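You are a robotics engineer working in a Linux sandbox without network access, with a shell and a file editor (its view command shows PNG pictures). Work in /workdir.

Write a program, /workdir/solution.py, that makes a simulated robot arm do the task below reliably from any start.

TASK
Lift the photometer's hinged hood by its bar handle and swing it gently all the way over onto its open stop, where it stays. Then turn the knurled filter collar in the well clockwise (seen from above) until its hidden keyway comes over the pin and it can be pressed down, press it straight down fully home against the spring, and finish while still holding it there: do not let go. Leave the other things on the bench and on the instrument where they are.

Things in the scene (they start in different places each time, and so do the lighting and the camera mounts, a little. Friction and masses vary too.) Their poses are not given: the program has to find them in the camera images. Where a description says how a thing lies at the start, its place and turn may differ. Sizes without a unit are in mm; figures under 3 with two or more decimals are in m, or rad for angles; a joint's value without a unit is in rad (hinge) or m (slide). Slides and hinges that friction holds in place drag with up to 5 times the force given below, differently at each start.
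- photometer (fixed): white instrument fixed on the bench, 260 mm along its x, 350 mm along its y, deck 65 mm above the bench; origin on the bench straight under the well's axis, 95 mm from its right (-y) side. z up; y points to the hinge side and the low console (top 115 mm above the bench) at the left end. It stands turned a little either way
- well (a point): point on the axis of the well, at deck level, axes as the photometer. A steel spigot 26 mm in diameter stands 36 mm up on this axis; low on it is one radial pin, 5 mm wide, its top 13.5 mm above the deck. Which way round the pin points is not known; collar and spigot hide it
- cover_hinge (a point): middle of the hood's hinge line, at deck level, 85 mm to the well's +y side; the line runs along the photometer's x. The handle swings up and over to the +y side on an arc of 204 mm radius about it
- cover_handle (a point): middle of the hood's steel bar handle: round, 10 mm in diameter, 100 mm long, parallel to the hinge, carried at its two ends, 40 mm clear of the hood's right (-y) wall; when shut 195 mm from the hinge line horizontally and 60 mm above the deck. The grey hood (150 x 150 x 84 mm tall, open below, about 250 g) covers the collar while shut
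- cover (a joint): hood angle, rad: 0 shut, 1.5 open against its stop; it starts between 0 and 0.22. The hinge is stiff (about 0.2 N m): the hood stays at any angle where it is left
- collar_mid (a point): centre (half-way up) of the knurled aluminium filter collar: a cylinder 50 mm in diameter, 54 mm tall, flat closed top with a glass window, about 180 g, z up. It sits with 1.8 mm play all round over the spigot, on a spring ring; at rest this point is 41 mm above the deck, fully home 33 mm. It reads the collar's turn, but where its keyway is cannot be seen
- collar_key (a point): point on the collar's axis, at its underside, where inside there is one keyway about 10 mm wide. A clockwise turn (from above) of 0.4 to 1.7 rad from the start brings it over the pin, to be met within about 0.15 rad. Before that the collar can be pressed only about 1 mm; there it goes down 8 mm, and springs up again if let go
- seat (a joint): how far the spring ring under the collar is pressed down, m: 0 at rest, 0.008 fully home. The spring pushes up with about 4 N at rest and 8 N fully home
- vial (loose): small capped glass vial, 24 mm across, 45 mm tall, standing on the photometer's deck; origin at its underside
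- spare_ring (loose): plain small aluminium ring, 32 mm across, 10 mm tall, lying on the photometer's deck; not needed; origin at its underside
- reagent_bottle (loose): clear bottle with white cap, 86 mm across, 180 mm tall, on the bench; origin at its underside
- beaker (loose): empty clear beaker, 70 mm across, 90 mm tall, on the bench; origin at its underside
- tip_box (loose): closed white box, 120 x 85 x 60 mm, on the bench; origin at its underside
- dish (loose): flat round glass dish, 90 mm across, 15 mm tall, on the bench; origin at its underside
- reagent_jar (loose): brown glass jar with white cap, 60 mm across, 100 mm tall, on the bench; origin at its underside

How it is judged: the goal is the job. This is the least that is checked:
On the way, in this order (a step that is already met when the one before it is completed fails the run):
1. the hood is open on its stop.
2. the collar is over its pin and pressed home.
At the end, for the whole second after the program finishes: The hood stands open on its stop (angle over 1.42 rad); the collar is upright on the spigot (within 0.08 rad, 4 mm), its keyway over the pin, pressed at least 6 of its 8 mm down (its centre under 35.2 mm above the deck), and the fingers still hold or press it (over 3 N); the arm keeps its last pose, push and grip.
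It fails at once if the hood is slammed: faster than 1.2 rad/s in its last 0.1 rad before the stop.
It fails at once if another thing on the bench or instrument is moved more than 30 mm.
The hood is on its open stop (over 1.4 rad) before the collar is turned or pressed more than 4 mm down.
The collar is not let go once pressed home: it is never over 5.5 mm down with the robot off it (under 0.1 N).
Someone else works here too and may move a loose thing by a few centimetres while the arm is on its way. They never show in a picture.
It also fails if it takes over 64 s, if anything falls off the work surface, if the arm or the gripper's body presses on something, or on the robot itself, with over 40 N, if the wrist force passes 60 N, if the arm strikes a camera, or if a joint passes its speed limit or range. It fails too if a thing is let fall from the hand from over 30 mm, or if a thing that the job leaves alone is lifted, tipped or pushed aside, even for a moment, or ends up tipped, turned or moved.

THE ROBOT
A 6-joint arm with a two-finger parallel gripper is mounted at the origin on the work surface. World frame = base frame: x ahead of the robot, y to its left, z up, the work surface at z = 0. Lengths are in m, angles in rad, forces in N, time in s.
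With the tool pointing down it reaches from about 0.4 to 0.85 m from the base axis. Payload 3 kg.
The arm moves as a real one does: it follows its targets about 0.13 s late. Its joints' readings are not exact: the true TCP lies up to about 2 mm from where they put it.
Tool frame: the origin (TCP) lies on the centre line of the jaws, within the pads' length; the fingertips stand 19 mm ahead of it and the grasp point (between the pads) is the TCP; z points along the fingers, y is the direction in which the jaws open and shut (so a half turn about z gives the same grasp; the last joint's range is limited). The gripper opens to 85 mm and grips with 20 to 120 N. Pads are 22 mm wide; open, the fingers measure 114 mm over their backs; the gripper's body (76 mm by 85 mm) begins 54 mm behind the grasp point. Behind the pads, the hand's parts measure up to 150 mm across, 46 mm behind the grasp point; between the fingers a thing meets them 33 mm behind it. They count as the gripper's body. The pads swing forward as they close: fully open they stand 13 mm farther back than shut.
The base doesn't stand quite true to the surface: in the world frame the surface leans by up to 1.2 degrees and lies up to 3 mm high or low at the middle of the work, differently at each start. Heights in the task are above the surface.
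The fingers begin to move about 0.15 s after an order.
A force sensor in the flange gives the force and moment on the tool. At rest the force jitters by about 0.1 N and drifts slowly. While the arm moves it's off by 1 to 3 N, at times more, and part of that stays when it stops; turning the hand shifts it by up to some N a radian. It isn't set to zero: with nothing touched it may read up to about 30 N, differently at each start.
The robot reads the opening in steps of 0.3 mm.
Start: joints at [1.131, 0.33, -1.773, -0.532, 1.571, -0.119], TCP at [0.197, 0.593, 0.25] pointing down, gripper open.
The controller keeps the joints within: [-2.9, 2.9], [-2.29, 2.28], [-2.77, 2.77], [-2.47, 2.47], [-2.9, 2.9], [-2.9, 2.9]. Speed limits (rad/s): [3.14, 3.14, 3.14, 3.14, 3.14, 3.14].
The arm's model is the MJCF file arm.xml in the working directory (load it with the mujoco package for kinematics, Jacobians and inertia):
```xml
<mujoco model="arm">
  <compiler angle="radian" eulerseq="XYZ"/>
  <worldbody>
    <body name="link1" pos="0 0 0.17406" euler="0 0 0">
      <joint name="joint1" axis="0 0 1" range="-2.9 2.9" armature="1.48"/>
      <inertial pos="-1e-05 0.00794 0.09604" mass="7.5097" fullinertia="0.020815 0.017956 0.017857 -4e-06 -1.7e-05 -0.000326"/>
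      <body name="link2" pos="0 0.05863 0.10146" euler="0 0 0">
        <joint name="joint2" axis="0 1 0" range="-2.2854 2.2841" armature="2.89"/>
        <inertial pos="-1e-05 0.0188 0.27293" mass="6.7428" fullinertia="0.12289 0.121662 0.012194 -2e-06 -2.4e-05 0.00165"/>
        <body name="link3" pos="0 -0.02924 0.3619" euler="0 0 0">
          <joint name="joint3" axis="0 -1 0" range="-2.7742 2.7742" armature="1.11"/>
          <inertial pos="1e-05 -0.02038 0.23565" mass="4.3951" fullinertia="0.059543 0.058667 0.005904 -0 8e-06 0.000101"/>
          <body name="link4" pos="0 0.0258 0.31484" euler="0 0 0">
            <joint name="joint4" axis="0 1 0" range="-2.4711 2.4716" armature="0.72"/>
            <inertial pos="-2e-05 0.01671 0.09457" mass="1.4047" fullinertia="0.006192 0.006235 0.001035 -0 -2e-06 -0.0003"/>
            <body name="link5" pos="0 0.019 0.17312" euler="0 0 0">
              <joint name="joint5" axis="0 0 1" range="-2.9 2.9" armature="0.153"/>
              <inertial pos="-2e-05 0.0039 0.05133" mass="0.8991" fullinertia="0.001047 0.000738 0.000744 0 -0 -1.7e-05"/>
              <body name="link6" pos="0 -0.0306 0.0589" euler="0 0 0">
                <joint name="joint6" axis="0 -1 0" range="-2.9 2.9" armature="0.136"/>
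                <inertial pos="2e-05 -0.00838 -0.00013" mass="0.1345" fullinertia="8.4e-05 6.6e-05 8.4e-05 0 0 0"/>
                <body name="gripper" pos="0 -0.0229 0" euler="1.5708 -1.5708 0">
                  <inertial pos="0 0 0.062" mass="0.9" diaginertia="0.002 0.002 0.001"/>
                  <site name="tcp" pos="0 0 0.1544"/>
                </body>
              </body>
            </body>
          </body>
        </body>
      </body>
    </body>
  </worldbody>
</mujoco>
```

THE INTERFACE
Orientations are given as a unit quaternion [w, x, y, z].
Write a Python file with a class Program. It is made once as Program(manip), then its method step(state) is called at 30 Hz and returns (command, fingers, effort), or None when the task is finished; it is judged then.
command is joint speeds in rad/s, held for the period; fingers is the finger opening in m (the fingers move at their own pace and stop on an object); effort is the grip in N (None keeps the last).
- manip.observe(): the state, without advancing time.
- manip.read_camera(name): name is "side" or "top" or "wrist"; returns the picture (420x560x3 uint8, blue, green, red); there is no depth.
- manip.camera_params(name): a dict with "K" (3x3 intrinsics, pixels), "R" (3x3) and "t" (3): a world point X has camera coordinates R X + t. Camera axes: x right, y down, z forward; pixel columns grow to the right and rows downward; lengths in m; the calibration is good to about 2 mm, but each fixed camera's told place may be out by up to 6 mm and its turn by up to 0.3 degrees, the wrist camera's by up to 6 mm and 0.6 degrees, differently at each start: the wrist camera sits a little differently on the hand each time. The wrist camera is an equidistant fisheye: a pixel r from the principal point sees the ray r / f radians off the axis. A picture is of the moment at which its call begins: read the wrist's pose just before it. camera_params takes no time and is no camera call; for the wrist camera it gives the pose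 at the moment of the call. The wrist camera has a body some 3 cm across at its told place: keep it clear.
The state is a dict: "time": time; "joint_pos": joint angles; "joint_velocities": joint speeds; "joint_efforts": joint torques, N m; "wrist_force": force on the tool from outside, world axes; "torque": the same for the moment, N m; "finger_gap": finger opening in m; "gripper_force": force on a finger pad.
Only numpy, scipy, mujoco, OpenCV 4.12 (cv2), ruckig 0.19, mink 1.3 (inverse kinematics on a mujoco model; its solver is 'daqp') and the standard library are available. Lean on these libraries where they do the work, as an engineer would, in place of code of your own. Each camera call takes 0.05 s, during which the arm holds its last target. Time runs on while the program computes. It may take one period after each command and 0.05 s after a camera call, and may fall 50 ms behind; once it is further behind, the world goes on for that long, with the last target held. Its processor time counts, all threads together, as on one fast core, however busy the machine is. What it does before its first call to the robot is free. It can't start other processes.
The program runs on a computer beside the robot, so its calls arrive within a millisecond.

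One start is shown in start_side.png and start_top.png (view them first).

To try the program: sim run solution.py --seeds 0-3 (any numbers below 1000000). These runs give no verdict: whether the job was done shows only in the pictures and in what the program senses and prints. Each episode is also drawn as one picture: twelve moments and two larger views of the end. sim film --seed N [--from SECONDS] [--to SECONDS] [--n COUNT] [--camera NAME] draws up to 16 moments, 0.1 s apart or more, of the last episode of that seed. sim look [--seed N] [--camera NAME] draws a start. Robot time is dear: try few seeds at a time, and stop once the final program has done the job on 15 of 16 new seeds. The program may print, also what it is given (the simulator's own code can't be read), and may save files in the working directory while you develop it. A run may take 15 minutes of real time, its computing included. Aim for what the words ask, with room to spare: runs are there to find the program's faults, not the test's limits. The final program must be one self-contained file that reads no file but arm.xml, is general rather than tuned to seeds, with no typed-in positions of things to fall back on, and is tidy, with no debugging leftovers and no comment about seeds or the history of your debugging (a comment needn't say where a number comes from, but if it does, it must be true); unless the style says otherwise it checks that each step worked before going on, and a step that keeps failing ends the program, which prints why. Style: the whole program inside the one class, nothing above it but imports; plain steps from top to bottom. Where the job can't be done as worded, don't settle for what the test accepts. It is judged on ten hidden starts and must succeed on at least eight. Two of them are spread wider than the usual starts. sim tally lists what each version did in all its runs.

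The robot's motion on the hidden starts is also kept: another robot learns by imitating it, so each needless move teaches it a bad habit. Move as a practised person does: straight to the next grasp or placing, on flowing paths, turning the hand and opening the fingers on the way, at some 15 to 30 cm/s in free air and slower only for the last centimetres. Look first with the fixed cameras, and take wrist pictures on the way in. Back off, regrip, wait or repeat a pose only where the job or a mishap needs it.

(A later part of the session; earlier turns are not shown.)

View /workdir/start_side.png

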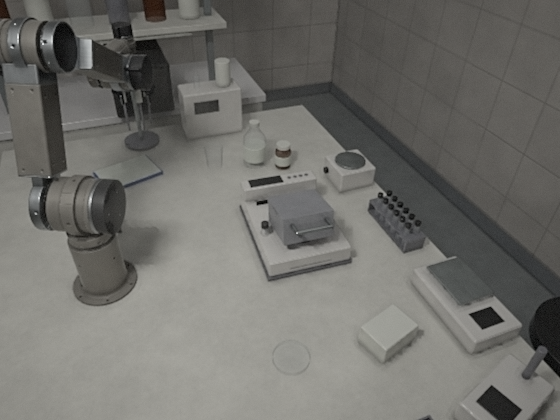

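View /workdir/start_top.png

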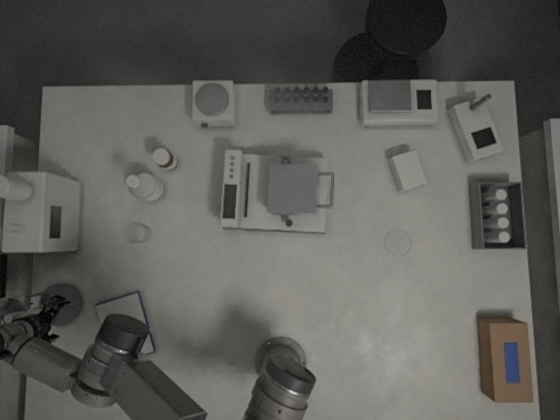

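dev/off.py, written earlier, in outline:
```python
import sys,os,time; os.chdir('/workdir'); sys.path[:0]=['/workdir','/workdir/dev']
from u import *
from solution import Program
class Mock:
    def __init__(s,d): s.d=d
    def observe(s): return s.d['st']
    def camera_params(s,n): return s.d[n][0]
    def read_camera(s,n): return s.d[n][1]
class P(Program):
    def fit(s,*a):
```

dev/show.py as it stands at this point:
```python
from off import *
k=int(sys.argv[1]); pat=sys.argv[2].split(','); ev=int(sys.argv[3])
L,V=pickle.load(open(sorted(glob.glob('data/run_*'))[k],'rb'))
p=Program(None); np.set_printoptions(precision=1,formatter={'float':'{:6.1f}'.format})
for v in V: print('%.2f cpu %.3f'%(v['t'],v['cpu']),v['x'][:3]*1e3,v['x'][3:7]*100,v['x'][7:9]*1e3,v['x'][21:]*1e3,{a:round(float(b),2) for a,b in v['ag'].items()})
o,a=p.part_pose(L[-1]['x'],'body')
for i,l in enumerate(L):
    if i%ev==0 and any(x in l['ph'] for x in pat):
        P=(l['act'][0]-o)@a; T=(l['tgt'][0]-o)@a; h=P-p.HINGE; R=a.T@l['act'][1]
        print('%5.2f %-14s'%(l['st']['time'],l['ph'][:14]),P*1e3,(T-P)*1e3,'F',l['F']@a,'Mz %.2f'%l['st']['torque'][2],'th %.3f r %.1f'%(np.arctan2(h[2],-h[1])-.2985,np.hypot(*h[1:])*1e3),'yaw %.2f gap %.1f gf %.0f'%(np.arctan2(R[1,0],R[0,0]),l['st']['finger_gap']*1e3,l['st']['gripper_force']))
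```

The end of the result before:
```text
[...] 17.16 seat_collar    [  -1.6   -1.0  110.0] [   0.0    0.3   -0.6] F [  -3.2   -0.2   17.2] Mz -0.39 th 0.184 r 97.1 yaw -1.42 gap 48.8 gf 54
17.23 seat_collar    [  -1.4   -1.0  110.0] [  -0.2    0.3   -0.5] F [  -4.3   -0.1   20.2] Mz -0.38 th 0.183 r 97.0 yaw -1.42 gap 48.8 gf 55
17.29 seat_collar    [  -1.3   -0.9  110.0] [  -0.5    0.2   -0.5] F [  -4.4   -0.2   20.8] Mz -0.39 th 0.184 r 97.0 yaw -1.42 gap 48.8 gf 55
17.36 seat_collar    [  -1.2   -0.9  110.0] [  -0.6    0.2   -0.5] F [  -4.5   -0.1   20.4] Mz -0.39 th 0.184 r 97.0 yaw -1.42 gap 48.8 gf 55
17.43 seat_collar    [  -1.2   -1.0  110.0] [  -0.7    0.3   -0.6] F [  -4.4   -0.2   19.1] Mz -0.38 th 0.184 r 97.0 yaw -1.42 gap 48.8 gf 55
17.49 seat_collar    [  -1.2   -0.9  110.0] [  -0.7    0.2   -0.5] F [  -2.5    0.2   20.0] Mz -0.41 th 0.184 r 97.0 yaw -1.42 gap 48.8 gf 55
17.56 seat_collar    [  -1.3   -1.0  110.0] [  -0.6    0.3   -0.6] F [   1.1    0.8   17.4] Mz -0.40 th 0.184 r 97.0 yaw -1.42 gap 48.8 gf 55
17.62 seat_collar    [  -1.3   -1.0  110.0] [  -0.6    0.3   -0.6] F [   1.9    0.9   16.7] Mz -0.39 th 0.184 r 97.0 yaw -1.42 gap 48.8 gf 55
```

```bash
cd /workdir; cat > dev/jt.py <<'E'
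from off import *
L,V=pickle.load(open(sorted(glob.glob('data/run_*'))[int(sys.argv[1])],'rb'))
np.set_printoptions(formatter={'float':'{:6.1f}'.format})
t0,t1,ev=float(sys.argv[2]),float(sys.argv[3]),int(sys.argv[4])
S=[l for l in L if t0<l['st']['time']<t1]; q0=S[0]['st']['joint_pos']
for l in S[::ev]:
    s=l['st']; print('%.2f'%s['time'],(s['joint_pos']-q0)[:5]*1e3,(l['q']-s['joint_pos'])[:5]*1e3,s['joint_efforts'][:4],l['F'])
E
python dev/jt.py -1 8.9 10.9 3; python dev/jt.py -1 13.4 17.6 3; python dev/show.py -1 swing,reach_collar 1 | awk '$1>6.5 && $1<7.2'
cd dev; python - <<'E'
from off import *
L,V=pickle.load(open(sorted(glob.glob('data/run_*'))[-1],'rb')); p=Program(None)
ims=[draw(p,v['x'],v['views'][0],2,(480,340)) for v in V[3:]]
cv2.imwrite('/tmp/a.png',np.vstack([np.hstack(ims[:2]),np.hstack(ims[2:])]))
E
```

View /tmp/a.png

```text
8.93 [   0.0    0.0    0.0    0.0    0.0] [   0.5    5.9   -7.5  -11.0    1.6] [  13.9   -0.8   -2.1  -13.0] [   0.9    3.8    0.3]
9.03 [  -0.0    3.7   -3.1   -6.4    0.6] [   0.5    2.2   -4.4   -4.7    1.1] [  14.3    0.4   -2.4  -13.3] [  -0.3    0.2    0.0]
9.12 [   0.0    4.7   -4.8   -8.7    1.0] [   0.5    1.2   -2.7   -2.3    0.6] [  14.8    0.8   -2.5  -13.3] [   0.3    1.0    0.3]
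9.22 [   0.0    5.0   -5.7   -9.8    1.2] [   0.6    0.9   -1.7   -1.2    0.5] [  15.4    0.9   -2.5  -13.3] [   0.6    0.8    0.1]
9.32 [   0.0    5.2   -6.2  -10.5    1.2] [   0.5    0.6   -1.4   -0.6    0.4] [  16.1    1.5   -3.2  -12.9] [  -2.3   -5.3    4.9]
9.43 [   0.1    5.2   -6.2  -10.8    1.5] [   0.4    0.6   -1.4   -0.2    0.1] [  16.4    1.9   -4.5  -13.0] [  -0.2    0.1    2.5]
9.53 [   0.1    5.2   -6.2  -11.1    1.6] [   0.4    1.5   -1.5   -0.9    0.0] [  16.8    3.3   -5.9  -13.1] [  -0.3   -0.1    2.4]
9.62 [   0.0    5.2   -6.9  -11.9    1.5] [   0.5    2.4   -0.9   -1.1    0.1] [  17.3    8.6   -3.1  -12.7] [   1.2    0.4    2.7]
9.72 [   0.1    6.3   -7.2  -13.5    1.5] [   0.5    2.0   -0.7   -0.5    0.1] [  17.6    4.3   -4.5  -11.5] [  -1.0    0.5    9.6]
9.82 [   0.1    7.1   -7.2  -14.7    1.6] [   0.5    2.0   -1.0   -0.3   -0.0] [  17.8    5.1   -5.1  -11.2] [  -1.7    0.4   11.4]
9.93 [   0.0    7.8   -7.2  -15.9    1.5] [   0.6    1.5   -1.3    0.5    0.1] [  17.9    5.5   -5.9  -10.9] [  -1.9    0.3   12.7]
10.03 [   0.1    8.2   -7.2  -16.7    1.6] [   0.6    1.0   -1.4    1.2    0.0] [  18.1    5.4   -6.7  -10.8] [  -2.0    0.0   12.6]
10.12 [   0.0    8.3   -7.2  -16.9    1.6] [   0.7    1.4   -1.7    0.7    0.0] [  18.1    5.3   -7.3  -11.0] [  -1.5    0.1   11.6]
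10.22 [   0.2    8.6   -7.2  -17.3    1.5] [   0.6    1.9   -2.0    0.1    0.1] [  18.2    5.6   -8.1  -11.0] [  -1.6    0.1   11.9]
10.32 [   0.1    9.1   -7.2  -18.2    1.5] [   0.7    1.2   -2.2    0.9    0.1] [  18.3    5.5   -9.0  -10.8] [  -1.5    0.2   12.6]
10.43 [   0.1    9.4   -7.6  -19.0    1.6] [   0.7    0.9   -1.8    1.6    0.0] [  18.4    6.0   -6.6  -10.1] [   1.0    1.7   12.8]
10.53 [   0.1    9.3   -7.9  -19.6    1.5] [   0.7    1.1   -1.3    2.3    0.1] [  18.6    6.1   -7.2   -9.9] [   1.7    1.4   12.3]
10.62 [   0.2    9.3   -7.9  -19.5    1.6] [   0.8    1.5   -1.2    2.0    0.0] [  18.9    6.5   -6.9   -9.9] [   1.9    1.8   12.0]
10.72 [   0.2    9.3   -7.9  -19.6    1.6] [   0.9    1.8   -1.0    1.9    0.0] [  19.2    9.2   -6.4  -10.1] [   1.8    1.5   12.2]
10.82 [   0.8    9.4   -7.9  -19.5    1.4] [   0.3    2.7   -1.0    0.9    0.2] [  16.2   11.9   -6.0  -10.6] [   1.0   -1.5   11.9]
13.43 [   0.0    0.0    0.0    0.0    0.0] [  -0.5   -2.7   -0.2    7.9    0.0] [  14.9  -18.6   -3.5   -0.3] [   0.8    0.3    9.8]
13.53 [   0.1    0.1    0.1    0.0   -0.1] [  -0.6   -2.3   -0.2    7.4    0.1] [  15.0  -16.8   -3.3   -0.7] [   0.4    0.5    8.0]
13.62 [   0.2    0.0   -0.1    0.1   -0.0] [  -0.6   -1.7   -0.1    6.7    0.0] [  15.1  -14.1   -3.3   -1.3] [   0.7    0.3    6.1]
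13.72 [   0.2    0.0   -0.0    0.1   -0.0] [  -0.7   -0.0   -0.4    4.8    0.0] [  15.2   -9.2   -3.5   -2.4] [   0.6   -0.1    3.4]
13.82 [   0.2    0.0   -0.0    0.1   -0.1] [  -0.6    1.7   -0.7    2.8    0.1] [  14.2   -4.6   -4.0   -0.9] [   0.8    0.5    2.2]
13.93 [   0.2    0.0   -0.1    0.1   -0.1] [  -0.6    3.4   -0.8    0.9    0.1] [  13.3    4.4   -4.7   -0.9] [   0.6    0.2    2.7]
14.03 [   0.2    1.2    0.0    0.1   -0.0] [  -0.6    4.0   -1.1   -1.0    0.1] [  12.4    2.2   -5.8   -2.1] [   1.5   -0.2    2.7]
14.12 [   0.2    3.2   -0.0    0.1   -0.1] [  -0.6    3.6   -1.2   -2.9    0.1] [  11.4    2.3   -7.0   -4.6] [   0.8    0.3    3.1]
14.22 [   0.2    5.1   -0.4    0.0   -0.1] [  -0.5    3.5   -0.9   -4.6    0.1] [  10.5    2.8   -4.4   -8.3] [   4.0    1.3    3.1]
14.32 [   0.1    6.6   -0.4   -0.9   -0.1] [  -0.4    4.2   -0.1   -5.0    0.1] [  10.3    4.9   -6.9   -9.5] [   9.6    0.9    5.1]
14.43 [   0.1    8.6   -0.4   -2.5   -0.1] [  -0.4    4.3    0.6   -5.0    0.1] [  10.3    4.7   -5.0   -9.8] [  10.2    0.9    5.5]
14.53 [   0.2   10.7   -0.4   -4.1   -0.1] [  -0.5    4.4    1.3   -4.8    0.1] [  10.4    4.9   -2.8   -9.5] [  10.3    1.0    6.0]
14.62 [   0.1   12.8   -0.4   -5.6   -0.1] [  -0.4    4.5    2.1   -4.6    0.1] [  10.4    5.1   -0.6   -9.3] [  11.2    1.4    6.0]
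14.72 [   0.1   14.9   -0.4   -7.3   -0.1] [  -0.4    4.5    2.9   -4.3    0.1] [  10.5    5.4    1.9   -9.0] [  11.6    1.0    6.8]
14.82 [   0.1   16.9   -0.4   -8.9   -0.1] [  -0.4    4.7    3.7   -4.1    0.1] [  10.5    5.7    4.5   -8.7] [  12.3    0.8    7.6]
14.93 [   0.1   19.1   -0.4  -10.5   -0.1] [  -0.4    4.8    4.7   -3.7    0.1] [  10.5    6.1    7.4   -8.2] [  13.6    0.8    8.3]
15.03 [   0.1   21.2   -0.4  -12.2   -0.1] [  -0.3    4.9    5.8   -3.3    0.1] [  10.5    6.5   10.5   -7.7] [  14.7    1.7    9.1]
15.12 [   0.0   22.9   -0.3  -14.1   -0.1] [  -0.3    3.5    6.2   -1.1    0.1] [  10.6   11.7   14.0   -6.5] [  -0.1    0.0   28.9]
15.22 [   0.1   23.4   -0.3  -14.9   -0.0] [  -0.3    2.7    5.7   -0.5    0.0] [  10.7   13.9   15.5   -6.0] [  -5.8   -0.2   36.8]
15.32 [   0.1   23.5   -0.4  -15.1   -0.1] [  -0.2    2.3    5.2   -0.6    0.1] [  10.9   13.6   14.7   -6.3] [  -6.8    0.0   36.6]
15.43 [   0.1   23.5   -0.4  -15.2   -0.1] [  -0.1    2.0    4.5   -1.0    0.1] [  11.1   11.9   12.8   -6.6] [  -7.1   -0.1   35.6]
15.53 [   0.1   23.5   -0.4  -15.3   -0.1] [  -0.1    1.7    3.8   -1.2    0.1] [  11.2   10.0   10.7   -6.9] [  -7.0    0.1   33.9]
15.62 [   0.1   23.5   -0.4  -15.4   -0.1] [  -0.0    1.4    3.1   -1.4    0.1] [  11.4    8.0    8.5   -7.3] [  -7.2   -0.2   32.4]
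15.72 [   0.1   23.6   -0.4  -15.5   -0.1] [   0.0    1.1    2.5   -1.6    0.1] [  11.6    6.1    6.3   -7.7] [  -6.5   -0.2   30.3]
15.82 [   0.1   23.6   -0.4  -15.7   -0.0] [   0.0    0.8    2.0   -1.8    0.0] [  11.8    4.3    4.2   -8.0] [  -5.9   -0.1   28.3]
15.93 [   0.0   23.6   -0.4  -15.7   -0.1] [   0.1    0.5    1.4   -2.1    0.1] [  12.0    2.7    2.3   -8.2] [  -5.5    0.1   26.7]
16.02 [   0.1   23.6   -0.4  -15.8   -0.1] [   0.2    0.3    0.9   -2.2    0.1] [  12.1    1.0    0.4   -8.6] [  -5.3   -0.1   25.3]
16.12 [  -0.0   23.6   -0.4  -15.9   -0.1] [   0.3    0.0    0.4   -2.5    0.1] [  12.3   -0.5   -1.4   -8.9] [  -5.5    0.2   24.1]
16.23 [   0.1   23.6   -0.5  -16.0   -0.0] [   0.2   -0.2   -0.0   -2.6    0.0] [  12.4   -2.0   -3.1   -9.2] [  -5.0   -0.1   22.3]
16.32 [   0.0   23.6   -0.5  -16.1   -0.1] [   0.3   -0.4   -0.5   -2.7    0.1] [  12.6   -3.4   -4.7   -9.4] [  -4.6    0.0   20.8]
16.43 [   0.1   23.6   -0.5  -16.1    0.0] [   0.3   -0.6   -0.9   -2.9    0.0] [  12.7   -4.7   -6.2   -9.6] [  -4.1   -0.0   19.4]
16.52 [   0.0   23.6   -0.5  -16.2   -0.0] [   0.4   -0.8   -1.3   -3.0    0.0] [  12.9   -5.9   -7.6   -9.8] [  -3.7    0.1   18.5]
16.62 [   0.1   23.6   -0.5  -16.2   -0.1] [   0.4   -1.0   -1.6   -3.2    0.1] [  13.0   -7.0   -8.9  -10.1] [  -4.0    0.2   17.8]
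16.73 [   0.0   23.6   -0.5  -16.3   -0.0] [   0.5   -1.1   -1.9   -3.2    0.0] [  13.2   -8.0  -10.1  -10.3] [  -3.7    0.2   16.6]
16.82 [   0.1   23.6   -1.1  -17.2   -0.1] [   0.5   -0.6   -1.5   -3.0    0.1] [  13.3   -8.9   -8.6   -9.1] [   1.0    0.3   16.0]
16.93 [   0.0   23.6   -1.2  -17.5   -0.0] [   0.6    0.6   -1.4   -3.9    0.1] [  13.4   -6.2   -8.6   -9.3] [   1.7    0.6   15.2]
17.02 [   0.0   23.6   -1.6  -18.0   -0.1] [   0.6    2.3   -1.1   -5.3    0.1] [  13.5    2.2   -7.7  -10.1] [   1.2    0.4   12.7]
17.12 [   0.1   23.8   -2.0  -19.1   -0.1] [   0.6    3.9   -0.8   -6.1    0.1] [  13.7    7.0   -6.6  -10.9] [   0.7    0.1   11.6]
17.23 [   0.0   25.1   -2.1  -21.4   -0.1] [   0.7    2.3   -1.1   -4.0    0.1] [  13.8    7.4   -7.7   -9.5] [  -4.1    0.2   20.2]
17.32 [   0.0   25.7   -2.0  -22.5   -0.1] [   0.7    1.6   -1.6   -3.1    0.1] [  13.9    7.6   -8.7   -9.6] [  -4.4    0.2   20.7]
17.43 [   0.0   25.8   -2.0  -22.8   -0.1] [   0.8    1.3   -2.0   -3.0    0.1] [  14.1    7.1  -10.0   -9.9] [  -4.2    0.1   19.2]
17.52 [   0.1   25.8   -2.5  -23.4   -0.1] [   0.8    1.2   -1.7   -2.5    0.1] [  14.3    6.0   -8.7   -8.7] [   0.1    0.4   18.1]
 6.51 swing_hood     [   0.1  123.2  265.6] [   1.5    4.5    2.4] F [   2.9   -1.9   -5.2] Mz 0.33 th 1.461 r 204.2 yaw -0.08 gap 9.0 gf 30
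 6.54 swing_hood     [   0.1  124.4  265.3] [   1.5    3.8    2.5] F [   1.5   -2.1   -4.9] Mz 0.33 th 1.466 r 204.2 yaw -0.08 gap 9.0 gf 30
 6.58 swing_hood     [   0.1  125.3  265.1] [   1.5    3.2    2.6] F [   0.8   -2.4   -4.0] Mz 0.30 th 1.471 r 204.1 yaw -0.08 gap 9.0 gf 30
 6.61 swing_hood     [   0.1  126.1  265.0] [   1.5    2.9    2.6] F [   0.2   -2.0   -4.6] Mz 0.26 th 1.475 r 204.1 yaw -0.08 gap 9.0 gf 30
 6.64 reach_collar   [   0.2  126.4  264.8] [   1.4    2.5    2.7] F [  -4.5  -11.0    1.9] Mz 0.02 th 1.477 r 204.1 yaw -0.08 gap 9.0 gf 30
 6.67 reach_collar   [   0.3  126.5  264.8] [   1.3    2.4    2.8] F [  -7.8  -14.8    7.0] Mz -0.21 th 1.477 r 204.1 yaw -0.08 gap 9.0 gf 30
 6.71 reach_collar   [   0.3  126.5  264.8] [   1.3    2.4    2.8] F [ -10.5  -17.9    9.5] Mz -0.36 th 1.477 r 204.0 yaw -0.08 gap 9.0 gf 30
 6.74 reach_collar   [   0.3  126.6  264.7] [   1.3    2.4    2.9] F [ -12.7  -20.6   11.4] Mz -0.45 th 1.478 r 204.0 yaw -0.08 gap 9.0 gf 31
 6.78 reach_collar   [   0.4  126.6  264.7] [   1.3    2.3    2.9] F [ -13.9  -21.6   12.4] Mz -0.55 th 1.478 r 204.0 yaw -0.08 gap 9.0 gf 31
 6.81 reach_collar   [   0.4  126.8  264.7] [   1.3    2.1    2.9] F [  -9.4   -8.0    2.1] Mz -0.46 th 1.479 r 204.0 yaw -0.09 gap 10.4 gf 6
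 6.84 reach_collar   [   0.5  127.4  264.8] [   1.2    1.5    2.8] F [   0.5    3.5   -1.0] Mz 0.17 th 1.482 r 204.3 yaw -0.08 gap 15.0 gf 0
 6.88 reach_collar/g [   0.4  128.0  264.9] [   1.2    1.0    2.7] F [  -0.1    4.1   -0.9] Mz 0.15 th 1.484 r 204.5 yaw -0.08 gap 20.0 gf 0
 6.91 reach_collar/g [   0.5  128.3  265.1] [   1.1    0.7    2.6] F [  -0.2    3.8   -1.2] Mz 0.16 th 1.485 r 204.7 yaw -0.08 gap 24.7 gf 0
 6.94 reach_collar/g [   0.8  128.7  265.5] [   0.9    0.5    2.5] F [  -0.3    4.3   -1.3] Mz 0.13 th 1.487 r 205.2 yaw -0.08 gap 29.7 gf 0
 6.97 reach_collar/g [   1.1  129.0  265.9] [   0.7    0.5    2.6] F [  -0.2    4.5   -1.0] Mz 0.14 th 1.488 r 205.6 yaw -0.08 gap 33.4 gf 0
 7.01 reach_collar/g [   1.2  129.1  266.3] [   0.7    0.9    3.1] F [  -0.5    4.2   -1.1] Mz 0.13 th 1.488 r 206.1 yaw -0.08 gap 34.1 gf 0
 7.04 reach_collar/g [   1.2  129.2  266.6] [   1.0    1.6    4.0] F [  -0.4    3.9   -1.2] Mz 0.14 th 1.488 r 206.4 yaw -0.08 gap 34.1 gf 0
 7.08 reach_collar/g [   1.2  129.5  267.1] [   1.2    2.5    5.4] F [  -0.9    3.6   -1.3] Mz 0.15 th 1.489 r 206.9 yaw -0.08 gap 34.1 gf 0
 7.11 reach_collar/g [   1.4  129.8  267.8] [   1.5    3.4    7.1] F [  -0.6    3.6   -1.4] Mz 0.14 th 1.490 r 207.7 yaw -0.08 gap 34.1 gf 0
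 7.14 reach_collar/g [   1.6  130.3  268.8] [   1.7    4.3    9.1] F [  -0.6    3.3   -1.5] Mz 0.15 th 1.491 r 208.7 yaw -0.08 gap 34.1 gf 0
 7.17 reach_collar/g [   2.0  131.0  270.1] [   2.0    5.1   11.4] F [  -1.4    3.6   -0.9] Mz 0.15 th 1.493 r 210.2 yaw -0.08 gap 34.1 gf 0
```

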